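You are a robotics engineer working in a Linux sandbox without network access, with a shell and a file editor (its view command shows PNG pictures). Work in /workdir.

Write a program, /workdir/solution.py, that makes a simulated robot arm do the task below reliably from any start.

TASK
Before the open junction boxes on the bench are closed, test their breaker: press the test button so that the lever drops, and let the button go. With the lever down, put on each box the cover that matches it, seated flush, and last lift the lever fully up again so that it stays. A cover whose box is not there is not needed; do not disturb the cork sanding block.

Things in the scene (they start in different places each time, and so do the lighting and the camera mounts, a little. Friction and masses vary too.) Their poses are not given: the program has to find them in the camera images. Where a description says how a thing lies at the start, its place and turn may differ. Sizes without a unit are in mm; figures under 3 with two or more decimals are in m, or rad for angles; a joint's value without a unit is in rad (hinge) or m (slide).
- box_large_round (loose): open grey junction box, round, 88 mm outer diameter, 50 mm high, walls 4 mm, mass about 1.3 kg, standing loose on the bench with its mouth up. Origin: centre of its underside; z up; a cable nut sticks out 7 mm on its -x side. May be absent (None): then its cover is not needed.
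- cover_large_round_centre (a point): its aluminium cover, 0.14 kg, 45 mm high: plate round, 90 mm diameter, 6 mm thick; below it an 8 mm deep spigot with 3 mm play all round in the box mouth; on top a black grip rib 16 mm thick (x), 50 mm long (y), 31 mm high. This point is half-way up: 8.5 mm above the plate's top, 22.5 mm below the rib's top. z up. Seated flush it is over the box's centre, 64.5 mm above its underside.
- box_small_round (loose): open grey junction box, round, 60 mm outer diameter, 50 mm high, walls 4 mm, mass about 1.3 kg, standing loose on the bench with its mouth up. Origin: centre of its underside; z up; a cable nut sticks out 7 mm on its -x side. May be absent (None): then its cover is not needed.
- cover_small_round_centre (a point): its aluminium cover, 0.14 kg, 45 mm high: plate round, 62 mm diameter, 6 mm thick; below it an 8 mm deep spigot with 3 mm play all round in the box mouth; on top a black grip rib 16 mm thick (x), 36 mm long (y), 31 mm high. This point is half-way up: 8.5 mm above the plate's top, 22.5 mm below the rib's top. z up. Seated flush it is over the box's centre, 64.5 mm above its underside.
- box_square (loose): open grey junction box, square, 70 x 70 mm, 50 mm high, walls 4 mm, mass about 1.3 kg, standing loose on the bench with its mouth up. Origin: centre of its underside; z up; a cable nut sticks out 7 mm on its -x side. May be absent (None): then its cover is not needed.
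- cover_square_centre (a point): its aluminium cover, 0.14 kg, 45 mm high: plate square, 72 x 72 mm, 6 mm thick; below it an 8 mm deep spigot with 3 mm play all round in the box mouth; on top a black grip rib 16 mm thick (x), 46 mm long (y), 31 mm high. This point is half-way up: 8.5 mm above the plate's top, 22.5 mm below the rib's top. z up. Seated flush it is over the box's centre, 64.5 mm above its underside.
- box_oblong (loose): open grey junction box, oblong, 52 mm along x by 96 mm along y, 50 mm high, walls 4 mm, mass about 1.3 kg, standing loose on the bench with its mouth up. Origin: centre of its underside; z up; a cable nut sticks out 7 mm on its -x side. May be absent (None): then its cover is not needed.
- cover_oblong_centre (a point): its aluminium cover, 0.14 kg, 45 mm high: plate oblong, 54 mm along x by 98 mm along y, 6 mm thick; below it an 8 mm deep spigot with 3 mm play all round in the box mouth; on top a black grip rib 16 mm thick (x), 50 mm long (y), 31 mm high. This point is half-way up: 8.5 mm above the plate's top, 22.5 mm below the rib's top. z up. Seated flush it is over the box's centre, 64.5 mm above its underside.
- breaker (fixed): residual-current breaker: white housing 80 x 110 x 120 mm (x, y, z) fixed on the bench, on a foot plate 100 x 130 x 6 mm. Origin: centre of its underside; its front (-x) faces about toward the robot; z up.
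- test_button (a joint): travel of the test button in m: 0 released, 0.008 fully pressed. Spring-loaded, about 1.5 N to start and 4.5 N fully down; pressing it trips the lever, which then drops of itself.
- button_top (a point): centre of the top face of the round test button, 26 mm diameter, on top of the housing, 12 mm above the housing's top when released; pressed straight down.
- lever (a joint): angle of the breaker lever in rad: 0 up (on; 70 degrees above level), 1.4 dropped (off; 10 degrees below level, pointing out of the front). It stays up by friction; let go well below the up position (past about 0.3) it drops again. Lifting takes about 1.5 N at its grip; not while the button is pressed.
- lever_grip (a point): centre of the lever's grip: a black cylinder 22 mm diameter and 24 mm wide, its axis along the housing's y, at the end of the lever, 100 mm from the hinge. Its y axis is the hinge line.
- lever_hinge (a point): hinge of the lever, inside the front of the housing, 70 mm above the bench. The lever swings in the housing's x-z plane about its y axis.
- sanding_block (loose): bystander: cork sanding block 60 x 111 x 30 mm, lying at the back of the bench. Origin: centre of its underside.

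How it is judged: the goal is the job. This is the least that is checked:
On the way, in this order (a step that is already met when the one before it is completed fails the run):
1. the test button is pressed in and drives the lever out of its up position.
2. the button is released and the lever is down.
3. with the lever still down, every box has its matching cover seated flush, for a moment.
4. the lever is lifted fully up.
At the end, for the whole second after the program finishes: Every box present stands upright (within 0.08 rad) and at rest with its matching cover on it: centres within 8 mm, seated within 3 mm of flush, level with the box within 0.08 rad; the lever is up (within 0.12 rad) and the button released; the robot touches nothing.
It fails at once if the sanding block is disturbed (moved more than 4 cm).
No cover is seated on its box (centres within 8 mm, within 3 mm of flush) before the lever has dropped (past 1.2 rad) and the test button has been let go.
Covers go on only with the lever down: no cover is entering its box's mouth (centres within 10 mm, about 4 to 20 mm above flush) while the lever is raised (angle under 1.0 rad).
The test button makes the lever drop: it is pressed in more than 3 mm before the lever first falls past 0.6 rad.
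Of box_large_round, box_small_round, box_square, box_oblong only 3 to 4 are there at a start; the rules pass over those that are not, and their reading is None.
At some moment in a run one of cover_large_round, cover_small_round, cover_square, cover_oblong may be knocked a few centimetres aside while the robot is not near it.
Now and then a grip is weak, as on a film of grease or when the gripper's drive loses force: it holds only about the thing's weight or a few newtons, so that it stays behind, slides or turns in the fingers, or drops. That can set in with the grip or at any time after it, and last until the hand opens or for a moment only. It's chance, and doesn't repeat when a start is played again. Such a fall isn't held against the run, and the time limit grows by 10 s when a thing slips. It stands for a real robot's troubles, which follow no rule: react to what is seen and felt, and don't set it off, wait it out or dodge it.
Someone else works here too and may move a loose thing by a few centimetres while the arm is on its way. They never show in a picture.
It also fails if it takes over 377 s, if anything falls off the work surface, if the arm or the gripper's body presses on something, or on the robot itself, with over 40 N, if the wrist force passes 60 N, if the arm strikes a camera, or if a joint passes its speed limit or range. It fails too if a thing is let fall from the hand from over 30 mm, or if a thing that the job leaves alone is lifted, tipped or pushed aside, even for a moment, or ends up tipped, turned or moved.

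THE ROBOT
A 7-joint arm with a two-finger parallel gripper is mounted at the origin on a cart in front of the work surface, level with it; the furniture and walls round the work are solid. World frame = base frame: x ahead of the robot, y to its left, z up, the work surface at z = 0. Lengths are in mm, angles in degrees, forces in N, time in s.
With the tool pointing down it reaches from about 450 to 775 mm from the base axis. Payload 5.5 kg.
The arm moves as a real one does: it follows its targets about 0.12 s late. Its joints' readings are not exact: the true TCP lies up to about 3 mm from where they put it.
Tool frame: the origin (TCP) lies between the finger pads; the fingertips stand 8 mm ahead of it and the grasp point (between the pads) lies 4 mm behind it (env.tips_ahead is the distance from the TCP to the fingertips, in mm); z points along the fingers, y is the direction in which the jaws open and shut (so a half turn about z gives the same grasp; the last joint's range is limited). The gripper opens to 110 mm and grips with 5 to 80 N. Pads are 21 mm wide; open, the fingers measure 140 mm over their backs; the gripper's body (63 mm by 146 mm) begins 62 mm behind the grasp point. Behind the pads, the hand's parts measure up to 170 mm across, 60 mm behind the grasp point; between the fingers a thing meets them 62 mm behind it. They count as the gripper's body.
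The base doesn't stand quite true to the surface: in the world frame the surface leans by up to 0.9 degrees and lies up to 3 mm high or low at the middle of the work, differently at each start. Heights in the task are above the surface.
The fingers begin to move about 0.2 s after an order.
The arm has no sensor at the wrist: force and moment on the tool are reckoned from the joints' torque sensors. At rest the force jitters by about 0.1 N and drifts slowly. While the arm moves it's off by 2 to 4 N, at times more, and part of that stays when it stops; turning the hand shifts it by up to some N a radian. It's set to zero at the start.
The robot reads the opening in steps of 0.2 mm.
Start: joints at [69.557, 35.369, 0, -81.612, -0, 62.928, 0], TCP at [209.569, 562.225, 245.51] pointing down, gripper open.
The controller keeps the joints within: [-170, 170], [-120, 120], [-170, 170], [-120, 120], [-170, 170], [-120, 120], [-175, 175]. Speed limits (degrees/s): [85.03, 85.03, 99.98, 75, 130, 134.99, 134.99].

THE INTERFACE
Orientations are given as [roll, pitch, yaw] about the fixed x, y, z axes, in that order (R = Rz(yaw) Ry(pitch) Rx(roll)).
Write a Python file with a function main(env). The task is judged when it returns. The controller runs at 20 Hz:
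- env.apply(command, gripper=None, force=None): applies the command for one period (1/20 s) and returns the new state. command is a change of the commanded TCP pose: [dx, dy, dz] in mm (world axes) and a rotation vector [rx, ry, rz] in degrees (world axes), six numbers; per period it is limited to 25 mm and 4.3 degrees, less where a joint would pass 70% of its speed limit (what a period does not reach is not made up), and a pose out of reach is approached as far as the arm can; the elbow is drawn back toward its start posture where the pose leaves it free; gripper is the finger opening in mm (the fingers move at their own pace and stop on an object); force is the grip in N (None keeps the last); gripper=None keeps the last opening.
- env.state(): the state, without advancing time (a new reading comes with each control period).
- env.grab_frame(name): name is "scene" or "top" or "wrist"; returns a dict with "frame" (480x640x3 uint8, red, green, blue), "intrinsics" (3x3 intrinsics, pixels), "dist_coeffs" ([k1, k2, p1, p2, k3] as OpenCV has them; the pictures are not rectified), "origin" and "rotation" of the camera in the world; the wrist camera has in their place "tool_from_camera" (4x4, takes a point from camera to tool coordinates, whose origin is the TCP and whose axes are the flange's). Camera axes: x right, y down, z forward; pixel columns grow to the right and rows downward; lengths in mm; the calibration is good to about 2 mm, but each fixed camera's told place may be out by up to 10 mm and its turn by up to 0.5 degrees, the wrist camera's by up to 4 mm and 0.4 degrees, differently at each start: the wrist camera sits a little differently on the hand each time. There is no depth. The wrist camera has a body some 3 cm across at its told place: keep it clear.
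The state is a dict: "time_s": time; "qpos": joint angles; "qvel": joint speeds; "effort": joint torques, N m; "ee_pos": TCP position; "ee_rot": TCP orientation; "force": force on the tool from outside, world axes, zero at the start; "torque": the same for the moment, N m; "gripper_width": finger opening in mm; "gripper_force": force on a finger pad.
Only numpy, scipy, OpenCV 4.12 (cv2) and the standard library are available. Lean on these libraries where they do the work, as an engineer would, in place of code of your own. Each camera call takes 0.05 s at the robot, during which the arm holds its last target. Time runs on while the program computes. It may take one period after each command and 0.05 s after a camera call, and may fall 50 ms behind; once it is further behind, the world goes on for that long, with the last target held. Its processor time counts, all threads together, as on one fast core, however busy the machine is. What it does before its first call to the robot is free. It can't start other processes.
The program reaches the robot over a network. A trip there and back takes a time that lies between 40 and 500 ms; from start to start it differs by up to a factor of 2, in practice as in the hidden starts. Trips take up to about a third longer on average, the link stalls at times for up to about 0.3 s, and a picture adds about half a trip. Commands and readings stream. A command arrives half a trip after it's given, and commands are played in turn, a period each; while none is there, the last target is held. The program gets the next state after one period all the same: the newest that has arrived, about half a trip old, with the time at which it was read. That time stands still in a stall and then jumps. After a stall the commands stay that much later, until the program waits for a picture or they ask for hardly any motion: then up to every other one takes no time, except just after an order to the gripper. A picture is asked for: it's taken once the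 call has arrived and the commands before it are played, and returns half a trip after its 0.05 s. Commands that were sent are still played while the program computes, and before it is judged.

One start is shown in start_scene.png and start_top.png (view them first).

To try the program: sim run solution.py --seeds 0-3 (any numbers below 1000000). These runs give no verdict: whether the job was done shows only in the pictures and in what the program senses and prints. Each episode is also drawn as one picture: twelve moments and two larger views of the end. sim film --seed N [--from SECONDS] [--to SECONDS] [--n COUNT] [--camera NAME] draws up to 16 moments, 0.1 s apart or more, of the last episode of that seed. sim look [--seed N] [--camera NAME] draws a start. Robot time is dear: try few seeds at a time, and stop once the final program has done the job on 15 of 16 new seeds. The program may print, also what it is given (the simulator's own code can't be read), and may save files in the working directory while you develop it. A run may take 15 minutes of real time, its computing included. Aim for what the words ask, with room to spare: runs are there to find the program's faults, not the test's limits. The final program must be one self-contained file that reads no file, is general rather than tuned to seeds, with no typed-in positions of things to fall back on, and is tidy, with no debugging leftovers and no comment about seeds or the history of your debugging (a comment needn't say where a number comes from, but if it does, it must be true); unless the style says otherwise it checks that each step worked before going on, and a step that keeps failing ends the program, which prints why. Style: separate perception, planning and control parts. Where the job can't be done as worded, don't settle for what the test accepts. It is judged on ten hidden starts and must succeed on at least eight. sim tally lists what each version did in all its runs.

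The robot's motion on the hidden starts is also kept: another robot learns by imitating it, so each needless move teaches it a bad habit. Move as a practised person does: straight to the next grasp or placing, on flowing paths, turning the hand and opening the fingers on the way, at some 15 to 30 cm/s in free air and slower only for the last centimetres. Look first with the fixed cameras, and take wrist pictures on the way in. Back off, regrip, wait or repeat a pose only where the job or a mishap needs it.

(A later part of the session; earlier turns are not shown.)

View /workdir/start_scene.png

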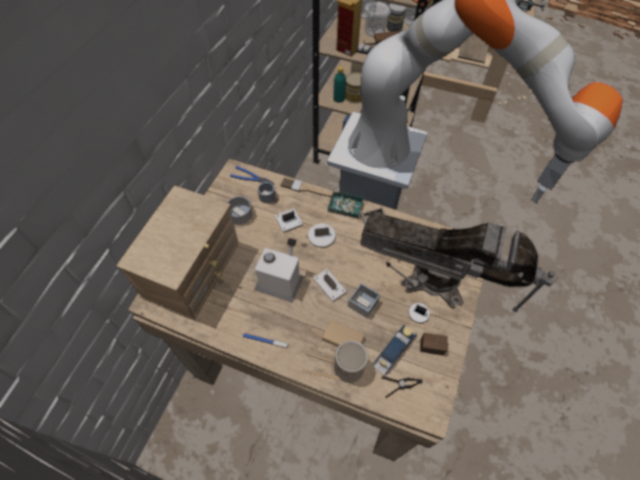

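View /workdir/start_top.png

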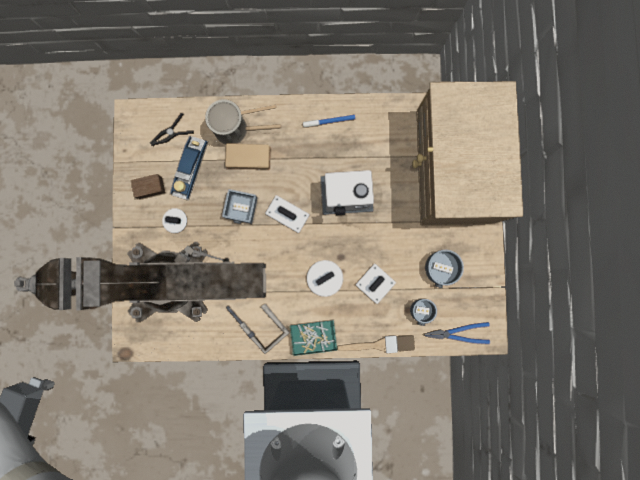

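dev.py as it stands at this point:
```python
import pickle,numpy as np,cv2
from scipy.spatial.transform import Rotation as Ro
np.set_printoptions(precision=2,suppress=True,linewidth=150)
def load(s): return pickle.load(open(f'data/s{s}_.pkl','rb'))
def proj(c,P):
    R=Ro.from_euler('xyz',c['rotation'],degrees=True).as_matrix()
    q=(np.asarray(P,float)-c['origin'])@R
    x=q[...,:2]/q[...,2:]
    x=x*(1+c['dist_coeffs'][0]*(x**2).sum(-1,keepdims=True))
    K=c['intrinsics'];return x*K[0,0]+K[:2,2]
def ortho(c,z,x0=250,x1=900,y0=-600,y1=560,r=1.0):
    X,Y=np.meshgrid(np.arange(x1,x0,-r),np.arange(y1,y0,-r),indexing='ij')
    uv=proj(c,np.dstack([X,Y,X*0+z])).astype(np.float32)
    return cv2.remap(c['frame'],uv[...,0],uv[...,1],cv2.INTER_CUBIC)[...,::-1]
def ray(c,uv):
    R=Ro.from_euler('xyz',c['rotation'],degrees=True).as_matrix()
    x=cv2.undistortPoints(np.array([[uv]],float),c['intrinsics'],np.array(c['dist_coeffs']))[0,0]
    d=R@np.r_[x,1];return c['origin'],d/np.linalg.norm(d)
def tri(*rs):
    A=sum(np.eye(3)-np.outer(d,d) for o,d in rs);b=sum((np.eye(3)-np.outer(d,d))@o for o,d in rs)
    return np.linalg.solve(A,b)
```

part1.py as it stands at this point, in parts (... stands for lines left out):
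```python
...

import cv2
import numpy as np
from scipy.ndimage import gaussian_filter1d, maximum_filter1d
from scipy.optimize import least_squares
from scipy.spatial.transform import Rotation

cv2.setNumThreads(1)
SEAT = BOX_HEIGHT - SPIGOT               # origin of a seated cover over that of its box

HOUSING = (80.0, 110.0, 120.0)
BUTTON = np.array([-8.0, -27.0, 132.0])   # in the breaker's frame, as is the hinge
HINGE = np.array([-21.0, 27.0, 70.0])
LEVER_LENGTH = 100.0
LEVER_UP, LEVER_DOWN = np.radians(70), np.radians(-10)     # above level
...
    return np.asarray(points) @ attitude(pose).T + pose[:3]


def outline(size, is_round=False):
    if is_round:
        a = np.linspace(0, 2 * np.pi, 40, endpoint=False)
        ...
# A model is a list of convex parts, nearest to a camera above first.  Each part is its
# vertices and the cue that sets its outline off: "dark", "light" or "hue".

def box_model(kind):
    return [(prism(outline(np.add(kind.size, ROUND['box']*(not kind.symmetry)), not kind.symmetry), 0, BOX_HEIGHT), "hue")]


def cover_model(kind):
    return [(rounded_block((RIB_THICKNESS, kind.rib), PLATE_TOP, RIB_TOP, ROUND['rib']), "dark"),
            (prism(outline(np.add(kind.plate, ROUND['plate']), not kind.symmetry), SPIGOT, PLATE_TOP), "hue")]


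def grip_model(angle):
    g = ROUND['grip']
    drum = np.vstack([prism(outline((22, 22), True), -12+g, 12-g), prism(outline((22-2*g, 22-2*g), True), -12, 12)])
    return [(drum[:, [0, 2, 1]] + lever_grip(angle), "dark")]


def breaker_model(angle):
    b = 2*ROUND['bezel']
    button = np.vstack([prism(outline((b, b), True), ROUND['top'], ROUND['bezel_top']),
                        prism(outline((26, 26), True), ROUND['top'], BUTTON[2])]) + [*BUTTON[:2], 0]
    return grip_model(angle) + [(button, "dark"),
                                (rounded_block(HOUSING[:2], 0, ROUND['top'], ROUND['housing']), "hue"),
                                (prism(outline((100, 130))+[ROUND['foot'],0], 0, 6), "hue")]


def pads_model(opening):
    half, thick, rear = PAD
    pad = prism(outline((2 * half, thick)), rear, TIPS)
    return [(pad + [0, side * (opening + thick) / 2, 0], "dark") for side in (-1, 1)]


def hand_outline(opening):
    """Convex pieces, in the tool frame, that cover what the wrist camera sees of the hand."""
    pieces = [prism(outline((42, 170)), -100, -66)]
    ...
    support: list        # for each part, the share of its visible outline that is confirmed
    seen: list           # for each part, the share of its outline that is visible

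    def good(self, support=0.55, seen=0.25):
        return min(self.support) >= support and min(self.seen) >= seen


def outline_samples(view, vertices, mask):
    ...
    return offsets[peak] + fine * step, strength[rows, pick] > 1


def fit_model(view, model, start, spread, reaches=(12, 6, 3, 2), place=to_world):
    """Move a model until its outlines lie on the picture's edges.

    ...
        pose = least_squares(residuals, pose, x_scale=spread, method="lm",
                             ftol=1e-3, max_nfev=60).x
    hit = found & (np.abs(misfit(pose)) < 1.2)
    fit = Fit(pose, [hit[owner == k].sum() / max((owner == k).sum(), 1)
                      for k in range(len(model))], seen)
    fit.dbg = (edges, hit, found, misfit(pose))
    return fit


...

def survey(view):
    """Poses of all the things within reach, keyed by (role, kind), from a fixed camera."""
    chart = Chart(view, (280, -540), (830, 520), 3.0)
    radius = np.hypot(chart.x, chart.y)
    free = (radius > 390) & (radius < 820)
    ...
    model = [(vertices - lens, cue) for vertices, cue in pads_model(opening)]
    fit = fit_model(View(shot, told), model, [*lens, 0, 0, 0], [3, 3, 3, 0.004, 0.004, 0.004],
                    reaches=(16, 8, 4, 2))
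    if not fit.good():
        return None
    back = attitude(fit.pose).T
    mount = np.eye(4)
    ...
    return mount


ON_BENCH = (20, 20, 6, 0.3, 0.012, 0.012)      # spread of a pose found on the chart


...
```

```bash
cd /workdir; python3 - <<'E'
s=open('part1.py').read()
def rep(a,b):
    global s
    assert a in s,a
    s=s.replace(a,b)
a=s.index("PAD = [");b=s.index("def wrap")
s=s[:a]+'''PAD = (21.0, 2.9)        # width and thickness of a finger pad
PAD_REAR = -18.4         # along the tool's z
GRIP_HEIGHT = 32.0       # of the TCP over the origin of a cover it holds
DOWN = np.diag([1.0, -1.0, -1.0])        # a tool pose with no tilt points straight down


'''+s[b:]
rep("# in the breaker's frame, as is the hinge","# from the middle of the housing's underside,")
rep("HINGE = np.array([-21.0, 27.0, 70.0])","HINGE = np.array([-21.0, 27.0, 70.0])    # with x and y measured in wrist pictures")
a=s.index("def box_model");b=s.index("def hand_outline")
s=s[:a]+'''def box_model(kind):
    return [(prism(outline(kind.size, not kind.symmetry), 0, BOX_HEIGHT), "hue")]


def cover_model(kind, plate_cue="hue"):
    return [(rounded_block((RIB_THICKNESS, kind.rib), PLATE_TOP, RIB_TOP, 4.5), "dark"),
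            (prism(outline(kind.plate, not kind.symmetry), SPIGOT, PLATE_TOP), plate_cue)]


def grip_model():
    drum = np.vstack([prism(outline((22, 22), True), -9.7, 9.7),
                      prism(outline((17.4, 17.4), True), -12, 12)])
    return [(drum[:, [0, 2, 1]], "dark")]


def breaker_model():
    button = np.vstack([prism(outline((36, 36), True), HOUSING[2], HOUSING[2] + 4.5),
                        prism(outline((26, 26), True), HOUSING[2], BUTTON[2])])
    return [(button + [*BUTTON[:2], 0], "dark"),
            (rounded_block(HOUSING[:2], 0, HOUSING[2], 4.0), "hue"),
            (prism(outline((100, 130)) + [3.5, 0], 0, 6), "hue")]


def pads_model(opening):
    pad = prism(outline(PAD), PAD_REAR, TIPS)
    return [(pad + [0, side * (opening + PAD[1]) / 2, 0], "dark") for side in (-1, 1)]


'''+s[b:]
rep('''def outline(size''','''def to_matrix(pose):
    matrix = np.eye(4)
    matrix[:3, :3], matrix[:3, 3] = attitude(pose), pose[:3]
    return matrix


def to_pose(matrix, near_yaw=0.0):
    yaw = np.arctan2(matrix[1, 0] - matrix[0, 1], matrix[0, 0] + matrix[1, 1])
    lean = Rotation.from_matrix(turn(-yaw) @ matrix[:3, :3]).as_rotvec()
    return np.r_[matrix[:3, 3], near_yaw + wrap(yaw - near_yaw), lean[:2]]


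def upright(position, yaw):
    return np.array([*position, yaw, 0.0, 0.0])


def tilt(pose):
    return np.hypot(pose[4], pose[5])


def outline(size''')
rep("reaches=(12, 6, 3, 2), place=to_world)","reaches=(12, 6, 3, 2))")
s=s.replace("place(","to_world(")
rep('''    fit = Fit(pose, [hit[owner == k].sum() / max((owner == k).sum(), 1)
                      for k in range(len(model))], seen)
    fit.dbg = (edges, hit, found, misfit(pose))
    return fit''','''    return Fit(pose, [hit[owner == k].sum() / max((owner == k).sum(), 1)
                      for k in range(len(model))], seen)''')
rep('''    def good(self, support=0.55, seen=0.25):
        return min(self.support) >= support and min(self.seen) >= seen
''','''    @property
    def quality(self):
        return min(self.support) if max(self.seen) > 0.4 else 0.0


def best_fit(fits, enough=0.75, least=0.5):
    """The first fit that is good enough, else the best; None if that one is poor too."""
    best = None
    for fit in fits:
        if fit.quality >= max(least, best.quality if best else 0):
            best = fit
            if fit.quality >= enough:
                break
    return best
''')
rep("if not fit.good():\n        return None","if fit.quality < 0.6:\n        raise Failure(\"the finger pads are not where the wrist camera should see them\")")
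rep("from scipy.ndimage import gaussian_filter1d, maximum_filter1d","from scipy.ndimage import gaussian_filter1d")
rep("from scipy.spatial.transform","from scipy.spatial import ConvexHull\nfrom scipy.spatial.transform")
rep("(830, 520), 3.0)","(830, 520), 3.5)")
s=s[:s.index("ON_BENCH = ")]
s+='''STANDING = (20, 20, 6, 0.3, 0.012, 0.012)      # spread of a pose about a find on the chart
LEANING = (20, 20, 20, 0.3, 0.25, 0.25)


def chart_finds(view, role, kind, near, reach, floor, count=3):
    """The likeliest poses of a thing within `reach` of a place, best first, with their scores."""
    chart = Chart(view, near[:2] - reach - 65, near[:2] + reach + 65, 3.0, floor)
    score, yaw = chart.scores(role, kind)
    score[np.hypot(chart.x - near[0], chart.y - near[1]) > reach] = -1
    for _ in range(count):
        pose, value = chart.best(score, yaw)
        if value < 0.1:
            return
        yield pose, value
        score[np.hypot(chart.x - pose[0], chart.y - pose[1]) < 20] = -1


def locate(view, role, kind, near, reach=80):
    """Pose of the breaker or of a box in a wrist picture; None if it isn't seen."""
    model = box_model(kind) if kind else breaker_model()
    fit = best_fit(fit_model(view, model, start, STANDING)
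                   for start, _ in chart_finds(view, role, kind, near, reach, near[2]))
    return fit.pose if fit and fit.seen[0] > 0.5 else None


def locate_cover(view, kind, near, reach, floors):
    """Pose of a cover that stands or leans at about one of the heights `floors`, or None."""
    fit = best_fit((fit_model(view, cover_model(kind, cue), start, spread)
                    for floor in floors
                    for start, _ in chart_finds(view, "cover", kind, near, reach, floor, 2)
                    for cue, spread in (("hue", STANDING), ("hue", LEANING), ("light", LEANING))),
                   enough=0.85, least=0.55)
    return fit and fit.pose


def track_cover(view, kind, expected):
    """Pose of a cover between the fingers, which may have slid or turned there, or None."""
    def fits():
        for drop, pitch in itertools.product((0, 8, -6, 15), (0, 0.2, -0.2)):
            pivot = to_matrix(np.array([0, 0, GRIP_HEIGHT - drop, 0, pitch, 0]))
            start = to_pose(to_matrix(expected) @ pivot @ to_matrix(upright((0, 0, -GRIP_HEIGHT), 0)))
            for cue in ("hue", "light"):
                yield fit_model(view, cover_model(kind, cue), start, (6, 6, 6, 0.1, 0.06, 0.06),
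                                reaches=(10, 5, 3, 2))

    fit = best_fit(fits(), enough=0.7, least=0.45)
    return fit and fit.pose


def locate_lever(view, breaker, likely):
    """The lever's angle above level and the place of its grip; None if it isn't seen."""
    def fits():
        for angle in (likely, *np.linspace(LEVER_DOWN, LEVER_UP, 17)):
            start = upright(to_world(breaker, lever_grip(angle)), breaker[3])
            yield fit_model(view, grip_model(), start, (3, 3, 1.5, 0.01, 0.01, 0.01), (9, 4, 2))

    fit = best_fit(fits(), enough=0.7, least=0.55)
    if fit is None:
        return None
    arm = (fit.pose[:3] - breaker[:3]) @ attitude(breaker) - HINGE
    return np.arctan2(arm[2], -arm[0]), fit.pose[:3]


def cover_is_amiss(view, kind, seated):
    """Whether a picture shows the place of a seated cover, but not the cover there."""
    plate = to_world(seated, prism(outline(kind.plate, True) * 1.3, PLATE_TOP, RIB_TOP))
    if sample(view.clear, view.project(plate)[None]).mean() < 0.95:
        return False
    pose, score = next(chart_finds(view, "cover", kind, seated, 50, seated[2]), (seated, 0))
    return score < 0.3 or np.linalg.norm(pose[:2] - seated[:2]) > 14


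# =======================================================================================
# Planning
# =======================================================================================

def block(x, y, top):
    """A solid: x, y, yaw, half length, half width, radius added all round, top."""
    return [np.mean(x), np.mean(y), 0, np.ptp(x) / 2, np.ptp(y) / 2, 0, top]


def solid(pose, size, is_round, top):
    extent = (0, 0, size[0] / 2) if is_round else (size[0] / 2, size[1] / 2, 0)
    return [pose[0], pose[1], pose[3], *extent, pose[2] + top]


# Keep-out zones round the cell's furniture, triangulated from the fixed cameras.
FURNITURE = [block((443, 528), (80, 200), 195), block((443, 528), (200, 310), 205),    # vise
             block((440, 535), (310, 365), 245), block((432, 545), (365, 640), 305),
             block((400, 570), (180, 430), 85),
             block((685, 835), (245, 335), 75),                                        # hand plane
             block((605, 920), (-490, -285), 230), block((735, 780), (-285, -262), 215)]  # cabinet
WALL_Y = -530.0
MARGIN = 18.0            # kept round every obstacle on the way
CLUTTER = 90.0           # nothing loose stands higher, wherever it has been moved to
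CRUISE = 260.0           # mm/s
TURN_RATE = 1.3          # rad/s
JOINT_RATES = 0.58 * np.radians([85, 85, 75, 135, 135])     # of joints 1, 2, 4, 6 and 7
PERIOD = 0.05
LOOK_HEIGHT = 125.0      # of the TCP for a picture of a cover


def hand_discs(opening, load=None):
    """The hand as upright cylinders in the tool frame: x, y, radius, underside above the TCP."""
    discs = [(0, side * (opening / 2 + 6), 13, -TIPS) for side in (-1, 1)]
    discs += [(0, y, 35, 64) for y in (-44, -22, 0, 22, 44)]
    discs += [(-82, 0, 22, 108), (-50, 0, 22, 108), (0, 0, 55, 140), (0, 0, 72, 200)]
    if load:
        width, length = load.plate
        radius = width / 2 * (1.3 if load.symmetry else 1)
        discs += [(x * (length - width) / 2, 0, radius, -GRIP_HEIGHT) for x in (-1, 0, 1)]
    return np.array(discs, float)


def disc_centres(poses, discs):
    c, s = np.cos(poses[:, 3:4]), np.sin(poses[:, 3:4])
    return (poses[:, :1] + c * discs[:, 0] - s * discs[:, 1],
            poses[:, 1:2] + s * discs[:, 0] + c * discs[:, 1])


def gaps(poses, discs, solids):
    """Level distance from each disc to each solid, for each pose."""
    x, y = disc_centres(poses, discs)
    dx, dy = x[..., None] - solids[:, 0], y[..., None] - solids[:, 1]
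    c, s = np.cos(solids[:, 2]), np.sin(solids[:, 2])
    u = np.maximum(np.abs(c * dx + s * dy) - solids[:, 3], 0)
    v = np.maximum(np.abs(c * dy - s * dx) - solids[:, 4], 0)
    return np.hypot(u, v) - solids[:, 5] - discs[:, 2:3]


def safe_heights(poses, discs, solids):
    """The lowest height of the TCP that keeps the margin, at each pose."""
    needed = solids[:, 6] + MARGIN - discs[:, 3:4]
    return np.where(gaps(poses, discs, solids) < MARGIN, needed, 0).max(axis=(1, 2))


def wall_gaps(poses, discs):
    return (disc_centres(poses, discs)[1] - discs[:, 2] - WALL_Y).min(axis=1)


def clearance(pose, discs, solids):
    """Room round the hand's body and camera at a pose and straight above it."""
    body = discs[discs[:, 3] > 0]
    above = pose[2] + body[:, 3:4] - solids[:, 6]
    gap = gaps(pose[None], body, solids)[0]
    return min(np.where(above > 3, np.maximum(gap, 3 * above), gap).min(),
               wall_gaps(pose[None], body)[0])


def joint_angles(poses):
    """Joints 1, 2, 4, 6 and 7 with the tool down and the elbow over the arm's plane."""
    upper, fore = 420.0, 400.0
    radius, rise = np.hypot(poses[:, 0], poses[:, 1]), poses[:, 2] + 275.5 - 360.0
    cosine = (radius ** 2 + rise ** 2 - upper ** 2 - fore ** 2) / (2 * upper * fore)
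    elbow = np.arccos(np.clip(cosine, -1, 1))
    shoulder = np.arctan2(radius, rise) - np.arctan2(fore * np.sin(elbow), upper + fore * np.cos(elbow))
    base = np.arctan2(poses[:, 1], poses[:, 0])
    return np.c_[base, shoulder, -elbow, np.pi - shoulder - elbow, base + np.pi - poses[:, 3]]


def reachable(poses):
    q = np.degrees(joint_angles(poses))
    return (q[:, 2] > -117.5) & (q[:, 2] < -32) & (np.abs(q[:, 4]) < 163)


def yaw_choices(position, yaw, period):
    """The tool yaws, a whole number of periods from `yaw`, that the last joint can take."""
    middle = np.arctan2(position[1], position[0]) + np.pi
    yaws = middle + wrap(yaw - middle + np.arange(0, 2 * np.pi - 1e-6, period))
    return yaws[np.abs(yaws - middle) < np.radians(160)]


def resample(path, spacing=2.0):
    steps = np.linalg.norm(np.diff(path, axis=0) * [1, 1, 1, 100, 100, 100], axis=1)
    along = np.r_[0, np.cumsum(steps + 1e-6)]
    at = np.linspace(0, along[-1], int(along[-1] / spacing) + 2)
    return np.column_stack([np.interp(at, along, column) for column in path.T])


def route(start, goal, discs, solids, floor=0.0):
    """The shortest of a few arcs from one pose to another that pass over the obstacles.

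    The hand turns on the way, and leaves and arrives upright where things stand close by.
    """
    share = np.linspace(0, 1, 41)
    shift = goal[:2] - start[:2]
    options = []
    for bow in (0, 0.08, -0.08, 0.16, -0.16):
        path = start + share[:, None] * (goal - start)
        path[:, :2] += 4 * bow * (share * (1 - share))[:, None] * [-shift[1], shift[0]]
        low = np.maximum(safe_heights(path, discs, solids), floor - discs[:, 3].min())
        low = np.max([low, np.r_[low[1:], 0], np.r_[0, low[:-1]]], axis=0)
        low[0], low[-1] = max(low[0], start[2]), max(low[-1], goal[2])
        hull = ConvexHull(np.c_[np.r_[share, 0, 1] * 500, np.r_[low, -100, -100]]).vertices
        hull = np.sort(hull[hull < len(share)])
        path[:, 2] = np.interp(share, share[hull], low[hull])
        wall = wall_gaps(path, discs)
        scrape = max(min(MARGIN, wall[0], wall[-1]) - wall.min(), 0)
        faults = 30 * scrape + 50 * np.count_nonzero(~reachable(path))
        path = np.vstack([start, path, goal])
        length = np.linalg.norm(np.diff(path[:, :3], axis=0), axis=1).sum()
        options.append((length + 0.5 * path[:, 2].max() + faults, path))
    return min(options, key=lambda option: option[0])[1]


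def trajectory(path, slow_over=0.0, slow_speed=CRUISE, top_speed=CRUISE):
    """One pose per control period along a path, with its corners and ends rounded off.

    The last `slow_over` mm are covered at `slow_speed`.
    """
    path = resample(path)
    steps = np.linalg.norm(np.diff(path[:, :3], axis=0), axis=1)
    done = np.cumsum(steps)
    left = np.maximum(done[-1] - done - slow_over, 0)
    speed = np.minimum(np.minimum(slow_speed + 7 * left, 90 + 4 * done), top_speed)
    spans = np.max([steps / speed,
                    np.linalg.norm(np.diff(path[:, 3:], axis=0), axis=1) / TURN_RATE,
                    (np.abs(np.diff(joint_angles(path), axis=0)) / JOINT_RATES).max(axis=1)], axis=0)
    times = np.r_[0, np.cumsum(spans + 1e-9)]
    blend = 5            # periods
    ticks = np.arange(1 - blend, np.ceil(times[-1] / PERIOD) + blend + 1) * PERIOD
    poses = np.column_stack([np.interp(ticks, times, column) for column in path.T])
    return gaussian_filter1d(poses, 2.0, axis=0, mode="nearest", radius=blend)


def box_in_view(tools, box, kind, mount):
    """For each upright tool pose, the share of a box's rim seen past the cover in the hand."""
    rim = resample(np.pad(np.tile(outline(kind.size, not kind.symmetry), (2, 1)), ((0, 0), (0, 4))), 9)
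    rim = to_world(box, rim[:, :3] + [0, 0, BOX_HEIGHT])
    offset = rim[None] - tools[:, None, :3]
    c, s = np.cos(tools[:, 3:4]), np.sin(tools[:, 3:4])
    rays = np.dstack([c * offset[..., 0] + s * offset[..., 1],
                      s * offset[..., 0] - c * offset[..., 1], -offset[..., 2]]) - mount[:3, 3]
    local = rays @ mount[:3, :3]
    framed = (np.abs(local[..., :2] / local[..., 2:]) < [0.66, 0.46]).all(axis=2)
    x, y, _ = np.moveaxis(mount[:3, 3] + rays * (GRIP_HEIGHT - PLATE_TOP - mount[2, 3]) / rays[..., 2:], 2, 0)
    width, length = np.array(kind.plate) / 2 + 5
    behind = (np.abs(x) < length) & (np.abs(y) < width) if kind.symmetry else np.hypot(x, y) < width
    return (framed & ~behind & ((x < -10) | (np.abs(y) > 45)) & (x < 45)).mean(axis=1)


def box_viewpoint(start, yaw, box, kind, discs, solids, mount):
    """The pose nearest to the way from `start` to a box from which the box can be seen,
    and the length of the way through it."""
    radius, bearing = np.meshgrid(np.arange(45, 140, 15), np.radians(np.arange(0, 360, 20)))
    tools = np.tile(upright(box[:3], yaw), (radius.size, 1))
    tools[:, 0] += (radius * np.cos(bearing)).ravel()
    tools[:, 1] += (radius * np.sin(bearing)).ravel()
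    tools[:, 2] = np.maximum(safe_heights(tools, discs, solids), CLUTTER + GRIP_HEIGHT + 30)
    seat = box[:3] + [0, 0, SEAT + GRIP_HEIGHT]
    way = (np.linalg.norm(tools[:, :3] - start[:3], axis=1)
           + 1.3 * np.linalg.norm(tools[:, :3] - seat, axis=1))
    way += 1000 * np.maximum(0.85 - box_in_view(tools, box, kind, mount), 0)
    way += 1000 * ~reachable(tools) + 30 * np.maximum(MARGIN - wall_gaps(tools, discs), 0)
    return tools[np.argmin(way)], way.min()


def crowding(pose, discs, solids):
    """A cost, in seconds, for a pose that leaves the hand little room."""
    return 0.01 * max(25 - clearance(pose, discs, solids), 0) ** 2


def leg_time(distance, turned):
    return max(distance / CRUISE, abs(turned) / TURN_RATE) + 0.3 * abs(turned)


def plan_carry(grasp, box, kind, solids, mount):
    """The cost of taking a cover from `grasp` to its box, and the viewpoint on the way."""
    discs = hand_discs(RIB_THICKNESS, kind)
    if kind.symmetry:
        yaws = yaw_choices(box, box[3] + np.pi / 2, 2 * np.pi / kind.symmetry)
    else:
        yaws = yaw_choices(box, grasp[3], np.pi / 6)
    options = []
    for yaw in yaws[np.argsort(np.abs(yaws - grasp[3]))[:7]]:
        viewpoint, way = box_viewpoint(grasp, yaw, box, kind, discs, solids, mount)
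        seat = upright(box[:3] + [0, 0, SEAT + GRIP_HEIGHT], yaw)
        options.append((leg_time(way, yaw - grasp[3]) + way / CRUISE + crowding(seat, discs, solids),
                        viewpoint))
    return min(options, key=lambda option: option[0])


def grasp_pose(cover, yaw):
    """The tool pose on a cover's rib that is nearest to `yaw`; it leans only if the cover does."""
    quarter = np.pi / 2 + np.pi * np.round((yaw - cover[3] - np.pi / 2) / np.pi)
    pose = to_pose(to_matrix(cover) @ to_matrix(upright((0, 0, GRIP_HEIGHT), quarter)), yaw)
    if tilt(pose) < 0.05:
        pose[4:] = 0
    return pose


def plan_grasp(start, cover, box, kind, discs, solids, mount):
    """The grasp, of the two ways round, that makes for the easier pick and carry."""
    def cost(grasp):
        return (leg_time(np.linalg.norm(grasp[:3] - start[:3]), grasp[3] - start[3])
                + crowding(grasp, discs, solids) + plan_carry(grasp, box, kind, solids, mount)[0])

    return min((grasp_pose(cover, yaw) for yaw in yaw_choices(cover, cover[3] + np.pi / 2, np.pi)),
               key=cost)


def next_kind(start, things, kinds, finish):
    """The first kind in the order of work that has the least empty travel."""
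    def travel(order):
        ends = [start] + [things["box", kind] for kind in order]
        targets = [things["cover", kind] for kind in order] + [finish]
        return sum(np.linalg.norm(a[:2] - b[:2]) for a, b in zip(ends, targets))

    return min(itertools.permutations(kinds), key=travel)[0]


# =======================================================================================
# Control: the arm
# =======================================================================================

class Arm:
    """Streams poses to the robot and takes pictures."""

    def __init__(self, env):
        self.env = env
        self.state = env.state()
        self.pose = upright((0, 0, 0), np.radians(self.state["qpos"][0] + 180))
        self.pose = self.measured()        # the pose last commanded
        self.opening = self.state["gripper_width"]
        self.force = None
        self.mount = calibrate_mount(env.grab_frame("wrist"), self.opening)

    def measured(self):
        matrix = transform(self.state["ee_pos"], self.state["ee_rot"])
        matrix[:3, :3] = matrix[:3, :3] @ DOWN
        return to_pose(matrix, self.pose[3])

    def set_fingers(self, opening, force=None):
        """The order goes out with the next command."""
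        self.opening, self.force = opening, force

    def step(self, pose):
        swing = Rotation.from_matrix(attitude(pose) @ attitude(self.pose).T).as_rotvec(degrees=True)
        self.state = self.env.apply(np.r_[pose[:3] - self.pose[:3], swing],
                                    gripper=self.opening, force=self.force)
        self.pose = pose.copy()

    def hold(self, seconds):
        for _ in range(round(seconds / PERIOD)):
            self.step(self.pose)

    def follow(self, poses, stop=None):
        """Run through a trajectory.  Returns False, having braked, if `stop` came true."""
        for index, pose in enumerate(poses):
            self.step(pose)
            if stop and stop(self.state):
                ahead = poses[min(index + 1, len(poses) - 1)] - pose
                if np.linalg.norm(ahead[:3]) > 4:
                    for share in (0.7, 0.45, 0.2):
                        self.step(self.pose + share * ahead)
                return False
        return True

    def yield_to_contact(self):
        """Take back the part of the command that has run on past an obstacle."""
        self.step(self.measured())

    def wrist_view(self, settle=0.15, free=True):
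        """A wrist picture at rest.  A hand that is `free` of contact stands at its command,
        so that the reading corrects whatever the controller has cut short."""
        self.hold(settle)
        shot = self.env.grab_frame("wrist")
        self.state = self.env.state()
        if free:
            self.pose = self.measured()
        tool = transform(self.state["ee_pos"], self.state["ee_rot"])
        view = View(shot, tool @ self.mount)
        for piece in hand_outline(self.state["gripper_width"]):
            view.hide(piece @ tool[:3, :3].T + tool[:3, 3])
        return view

    def top_view(self, shift):
        """A picture from the top camera, taken to stand `shift` from its told place."""
        shot = self.env.grab_frame("top")
        view = View(shot, transform(shot["origin"] + shift, shot["rotation"]))
        base, shoulder = joint_angles(self.pose[None])[0, :2]
        elbow = turn(base) @ [420 * np.sin(shoulder), 0, 360 + 420 * np.cos(shoulder)]
        chain = [np.array([0, 0, 360]), elbow, self.pose[:3] + [0, 0, 275], self.pose[:3] + [0, 0, 90]]
        girth = prism(outline((210, 210), True), -30, 30)
        for a, b in zip(chain, chain[1:]):
            view.hide(np.vstack([a + girth, b + girth]))
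        return view


# =======================================================================================
# Control: the job
# =======================================================================================

COVER_OPENING = 36.0
LEVER_OPENING = 42.0
COVER_FORCE = 15.0       # low enough for the rib to slide before the stiff arm presses hard
LEVER_FORCE = 10.0       # low enough for the grip to turn between the pads
TRIES = 5


def lost(state):
    return state["gripper_width"] < RIB_THICKNESS - 5


class Job:
    def __init__(self, env):
        self.arm = Arm(env)
        self.shift = np.zeros(3)           # of the top camera from its told place
        self.things = survey(self.arm.top_view(self.shift))
        self.kinds = [kind for kind in KINDS if ("box", kind) in self.things]
        self.closed = set()
        self.lever = LEVER_UP
        missing = [kind.name for kind in self.kinds if ("cover", kind) not in self.things]
        if ("breaker", None) not in self.things or len(self.kinds) < 3 or missing:
            raise Failure("the top camera does not show the breaker, three boxes and their covers")

    @property
    def breaker(self):
        return self.things["breaker", None]

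    def say(self, text):
        print(f"{self.arm.state['time_s']:6.1f} s  {text}")

    def solids(self, without=None):
        rows = FURNITURE + [solid(self.breaker, HOUSING[:2], False, BUTTON[2] - 8)]
        for share in (0.5, 1.0):
            point = to_world(self.breaker, HINGE + share * (lever_grip(self.lever) - HINGE))
            rows.append(solid(upright(point, self.breaker[3]), (30, 24), False, 11))
        for (role, kind), pose in self.things.items():
            if role == "box":
                rows.append(solid(pose, kind.size, not kind.symmetry, BOX_HEIGHT))
            elif role == "cover" and kind != without:
                rows.append(solid(pose, kind.plate, not kind.symmetry, PLATE_TOP))
                rows.append(solid(pose, (RIB_THICKNESS, kind.rib), False, RIB_TOP))
        return np.array(rows)

    def move(self, goal, load=None, floor=0.0, stop=None, **pace):
        discs = hand_discs(self.arm.opening or RIB_THICKNESS, load)
        path = route(self.arm.pose, goal, discs, self.solids(without=load), floor)
        return self.arm.follow(trajectory(path, **pace), stop)

    def hover(self, position, height, yaw):
        """Go to a pose over a place, at `height` or as much higher as its surroundings need."""
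        goal = upright((*position[:2], height), yaw)
        goal[2] = max(height, safe_heights(goal[None], hand_discs(self.arm.opening), self.solids())[0])
        self.move(goal, floor=CLUTTER + MARGIN)

    def pressed_by(self, newtons):
        """A test for an upward force on the hand, over the force that is read now."""
        rest = self.arm.state["force"][2]
        return lambda state: state["force"][2] - rest > newtons

    def run(self):
        self.find_breaker()
        self.trip_breaker()
        for _ in range(TRIES):
            while len(self.closed) < len(self.kinds):
                todo = [kind for kind in self.kinds if kind not in self.closed]
                grip = to_world(self.breaker, lever_grip(LEVER_DOWN))
                self.close_box(next_kind(self.arm.pose, self.things, todo, grip))
            view = self.look_at_lever()
            self.check_covers(view)
            if len(self.closed) == len(self.kinds):
                return self.raise_lever(view)
        raise Failure("the covers do not stay on their boxes")

    # ---- the breaker

    def find_breaker(self):
        """Measure the breaker from over its button, and line the survey up with it."""
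        self.arm.set_fingers(0, 40)
        for height in (215, 290):
            self.hover(to_world(self.breaker, BUTTON), height, self.breaker[3] + np.radians(250))
            pose = locate(self.arm.wrist_view(), "breaker", None, self.breaker, reach=45)
            if pose is not None:
                self.shift = pose[:3] - self.breaker[:3]
                for other in self.things.values():
                    other[:3] += self.shift
                self.things["breaker", None] = pose
                return
        raise Failure("the wrist camera does not find the breaker")

    def trip_breaker(self):
        """Press the button briskly, short of its hard stop, and see that the lever has dropped."""
        arm = self.arm
        bottomed = self.pressed_by(12)
        for depth in (6.0, 7.2, 8.4):
            goal = upright(to_world(self.breaker, BUTTON) + [0, 0, TIPS - depth], arm.pose[3])
            pace = dict(slow_over=8, slow_speed=30)
            if depth == 6.0:
                clear = self.move(goal, stop=bottomed, **pace)
            else:
                clear = arm.follow(trajectory(np.array([arm.pose, goal]), **pace), bottomed)
            if not clear:
                arm.yield_to_contact()
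            lever = locate_lever(arm.wrist_view(settle=0.25, free=False), self.breaker, LEVER_DOWN)
            if lever and lever[0] < LEVER_DOWN + 0.15:
                self.lever = LEVER_DOWN
                return self.say("the button has tripped the lever")
        raise Failure("the lever does not drop when the button is pressed")

    def look_at_lever(self):
        self.arm.set_fingers(LEVER_OPENING)
        grip = to_world(self.breaker, lever_grip(self.lever))
        self.hover(grip, max(grip[2] + 50, 150), self.breaker[3] + np.pi)
        return self.arm.wrist_view()

    def raise_lever(self, view):
        """Take the lever's grip by its ends and lead it round the hinge."""
        arm = self.arm
        for attempt in range(TRIES + 1):
            lever = locate_lever(view, self.breaker, self.lever)
            if lever is None:
                raise Failure("the wrist camera does not find the lever")
            angle, grip = lever
            if attempt and angle > LEVER_UP - 0.06:
                return self.say("the lever is up")
            if attempt == TRIES:
                raise Failure("the lever does not stay up")
            self.lever = angle = np.clip(angle, LEVER_DOWN, LEVER_UP)
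            arc = to_world(self.breaker, [lever_grip(a) for a in np.linspace(angle, LEVER_UP, 30)])
            arc += grip - arc[0] - [0, 0, 3]
            path = np.array([upright(point, self.breaker[3] + np.pi) for point in arc])
            self.move(path[0], slow_speed=70)
            arm.set_fingers(0, LEVER_FORCE)
            arm.hold(0.25)
            arm.follow(trajectory(path, slow_over=5, slow_speed=35, top_speed=130), lost)
            arm.set_fingers(LEVER_OPENING)
            arm.hold(0.25)
            self.lever = LEVER_UP
            view = self.look_at_lever()

    # ---- the covers

    def close_box(self, kind):
        reach = 80
        for _ in range(TRIES):
            cover = self.find_cover(kind, reach)
            if self.is_seated(kind, cover):
                break
            reach = 80
            if not self.pick(kind, cover):
                self.say(f"the way down to the {kind.name} cover was blocked")
            elif not self.carry_and_seat(kind):
                self.say(f"the {kind.name} cover slipped out of the fingers")
                fell_from = self.arm.measured()
                if fell_from[2] > cover[2] + GRIP_HEIGHT + 50:
                    self.things["cover", kind] = upright((*fell_from[:2], self.breaker[2]), cover[3])
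                    reach = 170
            elif self.release(kind):
                break
            else:
                self.say(f"the {kind.name} cover is not flush")
        else:
            raise Failure(f"the {kind.name} cover could not be seated in {TRIES} tries")
        self.closed.add(kind)
        self.say(f"the {kind.name} box is closed")

    def is_seated(self, kind, cover):
        offset = cover[:3] - self.things["box", kind][:3] - [0, 0, SEAT]
        return np.hypot(*offset[:2]) < 7 and abs(offset[2]) < 3 and tilt(cover) < 0.06

    def find_cover(self, kind, reach):
        """Look at a cover from over where it was; then from higher; then with the top camera."""
        arm, key = self.arm, ("cover", kind)
        arm.set_fingers(COVER_OPENING)
        for search in ("near", "wide", "bench")[reach > 100:]:
            if search == "bench":
                self.things[key] = self.search_bench(kind)
            near = self.things[key]
            grasp = plan_grasp(arm.pose, near, self.things["box", kind], kind,
                               hand_discs(COVER_OPENING), self.solids(without=kind), arm.mount)
            wide = search == "wide"
            self.hover(near, 260 if wide else LOOK_HEIGHT + max(near[2] - 10, 0), grasp[3])
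            floors = sorted(self.breaker[2] + np.array([0, SEAT + 4]), key=lambda z: abs(z - near[2]))
            cover = locate_cover(arm.wrist_view(), kind, near, 170 if wide else 80, floors)
            if cover is not None:
                moved = np.linalg.norm(cover[:2] - near[:2])
                if moved > 15:
                    self.say(f"the {kind.name} cover lies {moved:.0f} mm from where it was expected")
                self.things[key] = cover
                return cover
        raise Failure(f"the {kind.name} cover is not to be seen rib up")

    def search_bench(self, kind):
        """Find a lost cover with the top camera, moving the arm aside if that may hide it."""
        for aside in (False, True):
            if aside:
                bearing = -0.6 if self.things["cover", kind][1] > 0 else 0.6
                self.hover(turn(bearing) @ [520, 0, 0], 300, bearing + np.pi)
            pose = survey(self.arm.top_view(self.shift)).get(("cover", kind))
            if pose is not None:
                return pose
        raise Failure(f"the {kind.name} cover is not to be seen rib up on the bench")

    def pick(self, kind, cover):
        arm = self.arm
        grasp = grasp_pose(cover, arm.pose[3])
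        discs, solids = hand_discs(COVER_OPENING), self.solids(without=kind)
        turned = abs(grasp[3] - arm.pose[3]) > 0.3 or np.linalg.norm(grasp[:2] - arm.pose[:2]) > 15
        if turned and (clearance(grasp, discs, solids) < 10 or not reachable(grasp[None])[0]):
            grasp = plan_grasp(arm.pose, cover, self.things["box", kind], kind, discs, solids, arm.mount)
        if not self.move(grasp, stop=self.pressed_by(15), slow_speed=70):
            arm.yield_to_contact()
            return False
        arm.set_fingers(0, COVER_FORCE)
        arm.hold(0.2)
        self.in_hand = np.linalg.inv(to_matrix(grasp)) @ to_matrix(cover)
        return True

    def carry_and_seat(self, kind):
        """Bring the cover in the hand down on its box.  Returns False if it is lost on the way."""
        arm = self.arm
        for _ in range(TRIES):
            seat = self.aim_at_box(kind)
            if seat is not None and self.lower(kind, seat):
                return True
            if lost(arm.state):
                return False
            self.say(f"the {kind.name} cover has not gone in; looking again")
        raise Failure(f"the {kind.name} cover does not go into its box")

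    def aim_at_box(self, kind):
        """Measure the box and the held cover in one picture, so that the camera's errors
        cancel.  Returns the tool pose that seats the cover; None if the cover is lost."""
        arm, key = self.arm, ("box", kind)
        _, viewpoint = plan_carry(arm.pose, self.things[key], kind, self.solids(without=kind), arm.mount)
        for wide in (False, True):
            if wide:
                viewpoint[:3] = self.things[key][:3] + turn(viewpoint[3]) @ [70, 0, 270]
            if not self.move(viewpoint, load=kind, floor=CLUTTER + MARGIN, stop=lost):
                return None
            view = arm.wrist_view()
            if lost(arm.state):
                return None
            tool = to_matrix(arm.pose)
            cover = to_pose(tool @ self.in_hand)
            seen = track_cover(view, kind, cover)
            cover = cover if seen is None else seen
            self.in_hand = np.linalg.inv(tool) @ to_matrix(cover)
            for vertices, _ in cover_model(kind):
                view.hide(to_world(cover, vertices))
            box = locate(view, "box", kind, self.things[key], reach=130 if wide else 70)
            if box is not None:
                break
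        else:
            raise Failure(f"the wrist camera does not find the {kind.name} box")
        moved = np.linalg.norm(box[:2] - self.things[key][:2])
        if moved > 15:
            self.say(f"the {kind.name} box stands {moved:.0f} mm from where it was expected")
        self.things[key] = box
        yaw = cover[3] + (wrap(box[3] - cover[3], 2 * np.pi / kind.symmetry) if kind.symmetry else 0)
        seated = np.r_[box[:3] + [0, 0, SEAT], yaw, cover[4:] * (tilt(cover) < 0.05)]
        return to_pose(to_matrix(seated) @ np.linalg.inv(self.in_hand), arm.pose[3])

    def lower(self, kind, seat):
        """Lower the cover until it bears on the box; True if that happens at the flush height."""
        arm = self.arm
        free = [arm.state["force"][2]]

        def touched(state):
            if state["ee_pos"][2] > seat[2] + SPIGOT + 3 and abs(state["force"][2] - free[0]) < 6:
                free.append(state["force"][2])
            return lost(state) or state["force"][2] - np.median(free[-4:]) > 4.5

        if self.move(seat, load=kind, stop=touched, slow_over=11, slow_speed=24):
            creep = [seat - [0, 0, depth, 0, 0, 0] for depth in np.arange(0.1, 3.5, 0.12)]
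            if arm.follow(np.array(creep), touched):
                cover = track_cover(arm.wrist_view(free=False), kind, to_pose(to_matrix(seat) @ self.in_hand))
                return cover is not None and self.is_seated(kind, cover)
        height = arm.measured()[2] - seat[2]
        arm.yield_to_contact()
        return height < SPIGOT / 2 and not lost(arm.state)

    def release(self, kind):
        """Open the fingers and see how the cover lies; True if it is flush."""
        arm = self.arm
        expected = to_pose(to_matrix(arm.pose) @ self.in_hand)
        arm.set_fingers(COVER_OPENING)
        cover = track_cover(arm.wrist_view(settle=0.3), kind, expected)
        self.things["cover", kind] = expected if cover is None else cover
        return cover is not None and self.is_seated(kind, cover)

    def check_covers(self, wrist):
        """Reopen the work on any box whose cover is no longer where it was put."""
        views = (wrist, self.arm.top_view(self.shift))
        for kind in self.kinds:
            if any(cover_is_amiss(view, kind, self.things["cover", kind]) for view in views):
                self.say(f"the {kind.name} cover seems to have moved")
                self.closed.discard(kind)


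def main(env):
    try:
        Job(env).run()
    except Failure as failure:
        print(f"Stopped: {failure}.")
'''
open('solution.py','w').write(s)
E
cat > hook.py <<'E'

import pickle as _pk, time as _t
_main=main
_FITS=[]
def _spy(name):
    f=globals()[name]
    def g(*a,**k):
        t=_t.process_time();r=f(*a,**k);dt=_t.process_time()-t
        if name=='best_fit':
            if r is None: print('        fit NONE %.2fs'%dt)
            else: print('        fit',r.pose[:3].round(1),np.degrees(r.pose[3:]).round(1),np.round(r.support,2),np.round(r.seen,2),'%.2fs'%dt)
        return r
    globals()[name]=g
_spy('best_fit')
class _Env:
    def __init__(s,e): s.e=e;s.log=[];s.pics=[]
    def state(s): return s.e.state()
    def apply(s,c,**k):
        r=s.e.apply(c,**k);s.log.append((np.array(c),k,r));return r
    def grab_frame(s,n):
        f=s.e.grab_frame(n);s.pics.append((n,f,s.e.state(),len(s.log)));return f
def main(env):
    np.set_printoptions(suppress=True)
    e=_Env(env)
    try: _main(e)
    finally:
        k=int(e.pics[1][1]['origin'][0]*1000);print('   id',k)
        _pk.dump((e.log,e.pics),open(f'/workdir/data/r{k}.pkl','wb'))
E
cat > go.sh <<'E'
cat solution.py hook.py > dbg.py; sim run dbg.py --seeds $1 | tee last.log
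python3 - <<'P'
import re,os
for s,k in re.findall(r'seed (\d+):.*?   id (\d+)',open('last.log').read(),re.S): os.rename(f'data/r{k}.pkl',f'data/run{s}.pkl')
P
E
cat > t5.py <<'E'
from dev import *
from solution import *
import time
M=pickle.load(open('data/s0.pkl','rb'))['wrist']['tool_from_camera']
for s in range(16):
    c=load(s)['top'];J=Job.__new__(Job);J.things=th=survey(View(c,transform(c['origin'],c['rotation'])));J.lever=LEVER_DOWN
    pose=upright(to_world(J.breaker,BUTTON),J.breaker[3]+np.radians(250));todo=[k for k in KINDS if ('box',k) in th]
    print(s,len(th),'press clr %.0f'%clearance(pose,hand_discs(0),J.solids()))
    while todo:
        k=next_kind(pose,th,todo,to_world(J.breaker,lever_grip(LEVER_DOWN)));todo.remove(k);S=J.solids(k);D=hand_discs(36);t=time.process_time()
        g=plan_grasp(pose,th['cover',k],th['box',k],k,D,S,M);t=time.process_time()-t;_,v=plan_carry(g,th['box',k],k,S,M)
        seat=upright(th['box',k][:3]+[0,0,74],v[3]);p=route(g,v,hand_discs(16,k),S,108)
        d=lambda a,b:np.linalg.norm(a[:2]-b[:2])
        print('   %-12s'%k.name,g[:2].round(),'turn %4.0f %4.0f'%(np.degrees(g[3]-pose[3]),np.degrees(v[3]-g[3])),'clr %3.0f %3.0f'%(clearance(g,D,S),clearance(seat,D,S)),'view z %.0f off %.0f vis %.2f detour %.0f'%(v[2],d(v,seat),box_in_view(v[None],th['box',k],k,M)[0],d(g,v)+d(v,seat)-d(g,seat)),'zmax %.0f T %.1f reach %d cpu %.2f'%(p[:,2].max(),len(trajectory(p))/20,reachable(p).all(),t))
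        pose=seat;th['cover',k]=upright(seat[:3]-[0,0,32],seat[3]+np.pi/2)
    g=upright(to_world(J.breaker,lever_grip(LEVER_DOWN)),J.breaker[3]+np.pi);print('   lever clr %.0f'%clearance(g,hand_discs(42),J.solids()), 'fingers %.0f'%gaps(g[None],hand_discs(42)[:2],J.solids()[11:]).min())
E
python3 t5.py
```

```text
0 9 press clr 101
   small round  [648.  66.] turn   50    0 clr  46  74 view z 152 off 90 vis 0.93 detour 0 zmax 152 T 1.6 reach 1 cpu 0.02
   large round  [ 434. -183.] turn  -40    0 clr  49  38 view z 159 off 75 vis 0.85 detour 9 zmax 174 T 3.0 reach 1 cpu 0.02
   square       [651. 170.] turn -100    0 clr  27   6 view z 152 off 120 vis 1.00 detour 12 zmax 174 T 2.3 reach 1 cpu 0.01
   oblong       [ 430. -316.] turn  -90    0 clr  92  21 view z 152 off 90 vis 1.00 detour 11 zmax 152 T 1.1 reach 1 cpu 0.01
   lever clr 44 fingers 40
1 9 press clr 90
   oblong       [ 546. -190.] turn  -40   60 clr  33  48 view z 152 off 90 vis 0.86 detour 29 zmax 152 T 2.0 reach 1 cpu 0.01
   large round  [ 424. -298.] turn  -40   -0 clr  32  52 view z 152 off 90 vis 1.00 detour 5 zmax 152 T 1.6 reach 1 cpu 0.02
   small round  [ 410. -190.] turn  -90    0 clr  40  74 view z 152 off 90 vis 0.93 detour 0 zmax 152 T 2.4 reach 1 cpu 0.01
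   square       [648.  30.] turn  -70  100 clr  28   4 view z 152 off 120 vis 1.00 detour 1 zmax 152 T 2.4 reach 1 cpu 0.01
   lever clr 44 fingers 33
2 9 press clr 55
   oblong       [ 546. -208.] turn   60  -20 clr  21  57 view z 152 off 90 vis 0.86 detour 1 zmax 152 T 2.0 reach 1 cpu 0.01
   small round  [ 424. -116.] turn   10    0 clr  94  64 view z 152 off 75 vis 1.00 detour 0 zmax 152 T 2.4 reach 1 cpu 0.02
   large round  [640. 346.] turn  -70  -30 clr  25  22 view z 152 off 135 vis 0.90 detour 0 zmax 174 T 3.6 reach 1 cpu 0.02
   square       [ 458. -288.] turn  -80  -60 clr  74  29 view z 152 off 120 vis 0.86 detour 29 zmax 152 T 2.0 reach 1 cpu 0.01
   lever clr 44 fingers 64
3 8 press clr 49
   large round  [ 441. -183.] turn  -10   30 clr  97  38 view z 152 off 90 vis 1.00 detour 2 zmax 152 T 1.9 reach 1 cpu 0.02
   oblong       [630. 286.] turn  -60  -90 clr  26 129 view z 152 off 90 vis 1.00 detour 1 zmax 174 T 3.2 reach 1 cpu 0.00
   square       [ 514. -281.] turn    0   50 clr  19  17 view z 152 off 105 vis 0.98 detour 3 zmax 152 T 1.8 reach 1 cpu 0.01
   lever clr 44 fingers 19
4 8 press clr 33
   small round  [ 452. -456.] turn  -20    0 clr   1 118 view z 152 off 90 vis 1.00 detour 0 zmax 152 T 3.0 reach 1 cpu 0.02
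   oblong       [609. 139.] turn   70  -10 clr   3  23 view z 152 off 75 vis 0.84 detour 59 zmax 152 T 1.6 reach 1 cpu 0.01
   square       [ 413. -186.] turn -130   50 clr  97  73 view z 152 off 75 vis 1.00 detour 3 zmax 152 T 1.7 reach 1 cpu 0.00
   lever clr 44 fingers 12
5 8 press clr 87
   oblong       [696.  16.] turn  -40  -90 clr  23   5 view z 152 off 75 vis 0.84 detour 0 zmax 174 T 2.9 reach 1 cpu 0.00
   small round  [ 522. -264.] turn  -90    0 clr  14 120 view z 152 off 45 vis 0.88 detour 3 zmax 152 T 1.3 reach 1 cpu 0.02
   large round  [644. 282.] turn  180  -60 clr  33  36 view z 152 off 135 vis 1.00 detour 17 zmax 152 T 1.9 reach 1 cpu 0.01
   lever clr 44 fingers -12
6 8 press clr 34
   oblong       [ 402. -152.] turn   60   10 clr  97  63 view z 152 off 90 vis 1.00 detour 0 zmax 152 T 2.6 reach 1 cpu 0.01
   square       [704. 139.] turn   10  -20 clr  58 113 view z 152 off 120 vis 1.00 detour 5 zmax 152 T 2.6 reach 1 cpu 0.01
   large round  [525. -32.] turn   40  -30 clr  42  36 view z 152 off 90 vis 0.92 detour 21 zmax 152 T 1.4 reach 1 cpu 0.02
   lever clr 44 fingers 76
7 9 press clr 96
   oblong       [ 490. -449.] turn  -40   60 clr   9 114 view z 152 off 75 vis 0.84 detour 31 zmax 152 T 1.9 reach 1 cpu 0.01
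   small round  [ 508. -260.] turn  -70  -90 clr  29  21 view z 152 off 120 vis 1.00 detour 26 zmax 152 T 2.4 reach 1 cpu 0.02
   square       [444. -99.] turn   30   30 clr  31  15 view z 152 off 105 vis 1.00 detour 3 zmax 245 T 2.8 reach 1 cpu 0.01
   large round  [658.  55.] turn  -10    0 clr  23  78 view z 152 off 90 vis 0.85 detour 27 zmax 152 T 1.3 reach 1 cpu 0.01
   lever clr 44 fingers 33
8 8 press clr 52
   square       [662. -26.] turn   20  -90 clr  28  34 view z 152 off 120 vis 1.00 detour 141 zmax 174 T 2.4 reach 1 cpu 0.01
   small round  [ 441. -183.] turn   60  -30 clr  90  18 view z 152 off 90 vis 1.00 detour 2 zmax 152 T 2.8 reach 1 cpu 0.02
   oblong       [634. 150.] turn   20   50 clr  33 120 view z 152 off 90 vis 0.86 detour 28 zmax 152 T 2.7 reach 1 cpu 0.01
   lever clr 44 fingers 34
9 9 press clr 72
   square       [ 490. -456.] turn   40  -50 clr   2  98 view z 152 off 75 vis 1.00 detour 1 zmax 152 T 1.8 reach 1 cpu 0.01
   oblong       [ 546. -242.] turn   40   30 clr   1 -14 view z 152 off 90 vis 0.86 detour 10 zmax 184 T 2.0 reach 1 cpu 0.01
   large round  [648. 181.] turn  -10    0 clr  33  42 view z 152 off 135 vis 0.89 detour 53 zmax 152 T 1.4 reach 1 cpu 0.02
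   small round  [651. 328.] turn -130    0 clr  38 111 view z 152 off 75 vis 1.00 detour 1 zmax 152 T 2.8 reach 1 cpu 0.02
   lever clr 44 fingers 45
10 8 press clr 45
   small round  [651. 170.] turn  -80  -60 clr  44  21 view z 152 off 75 vis 1.00 detour 2 zmax 152 T 1.9 reach 1 cpu 0.02
   square       [ 444. -166.] turn    0  -20 clr  76  24 view z 152 off 60 vis 1.00 detour 1 zmax 152 T 1.7 reach 1 cpu 0.01
   large round  [ 406. -278.] turn   60  -30 clr  58  16 view z 152 off 90 vis 0.85 detour 9 zmax 152 T 1.5 reach 1 cpu 0.01
   lever clr 44 fingers 58
11 9 press clr 30
   oblong       [ 476. -365.] turn   -0   40 clr  56  54 view z 152 off 105 vis 1.00 detour 11 zmax 152 T 2.2 reach 1 cpu 0.01
   large round  [630. 136.] turn    0    0 clr  24 117 view z 152 off 135 vis 0.89 detour 12 zmax 152 T 2.2 reach 1 cpu 0.02
   small round  [424. -99.] turn    0   30 clr  68  28 view z 152 off 45 vis 0.86 detour 14 zmax 152 T 1.4 reach 1 cpu 0.02
   square       [630. 282.] turn    0 -120 clr  16  42 view z 152 off 120 vis 1.00 detour 0 zmax 215 T 3.0 reach 1 cpu 0.01
   lever clr 44 fingers -13
12 8 press clr 52
   small round  [ 438. -295.] turn -120    0 clr  93  42 view z 152 off 105 vis 1.00 detour 4 zmax 152 T 2.0 reach 1 cpu 0.01
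   large round  [640. 248.] turn   80  -90 clr  33  -7 view z 152 off 120 vis 0.94 detour 36 zmax 152 T 2.2 reach 1 cpu 0.01
   oblong       [626. 128.] turn  -20  -20 clr  20 130 view z 152 off 90 vis 1.00 detour 19 zmax 152 T 2.2 reach 1 cpu 0.01
   lever clr 44 fingers -13
13 9 press clr 89
   large round  [693.  38.] turn   10   30 clr  66 111 view z 152 off 105 vis 0.85 detour 3 zmax 174 T 2.0 reach 1 cpu 0.02
   square       [466. -22.] turn -190   20 clr  47  92 view z 152 off 105 vis 0.91 detour 0 zmax 152 T 1.9 reach 1 cpu 0.01
   oblong       [651. 276.] turn  -20  -10 clr  33  19 view z 152 off 90 vis 0.86 detour 56 zmax 174 T 3.6 reach 1 cpu 0.01
   small round  [ 430. -267.] turn    0  -90 clr  65  -5 view z 152 off 90 vis 0.95 detour 101 zmax 152 T 2.4 reach 1 cpu 0.02
   lever clr 44 fingers 53
14 8 press clr 118
   square       [ 546. -200.] turn -110   10 clr  10  92 view z 152 off 120 vis 1.00 detour 13 zmax 152 T 1.2 reach 1 cpu 0.01
   oblong       [ 438. -148.] turn  -30  -30 clr  44  12 view z 152 off 90 vis 0.86 detour 100 zmax 174 T 3.2 reach 1 cpu 0.01
   large round  [634. 220.] turn  -30    0 clr  32  42 view z 152 off 90 vis 0.87 detour 18 zmax 245 T 2.5 reach 1 cpu 0.02
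   lever clr 44 fingers -36
15 8 press clr 5
   small round  [ 536. -232.] turn -100    0 clr -10  -2 view z 159 off 105 vis 0.91 detour 0 zmax 159 T 2.9 reach 1 cpu 0.01
   oblong       [648.   6.] turn  -40    0 clr  48 119 view z 152 off 90 vis 0.91 detour 1 zmax 152 T 2.2 reach 1 cpu 0.01
   large round  [ 480. -418.] turn   40    0 clr  32 119 view z 152 off 105 vis 0.87 detour 1 zmax 152 T 2.9 reach 1 cpu 0.01
   lever clr 44 fingers 99
```

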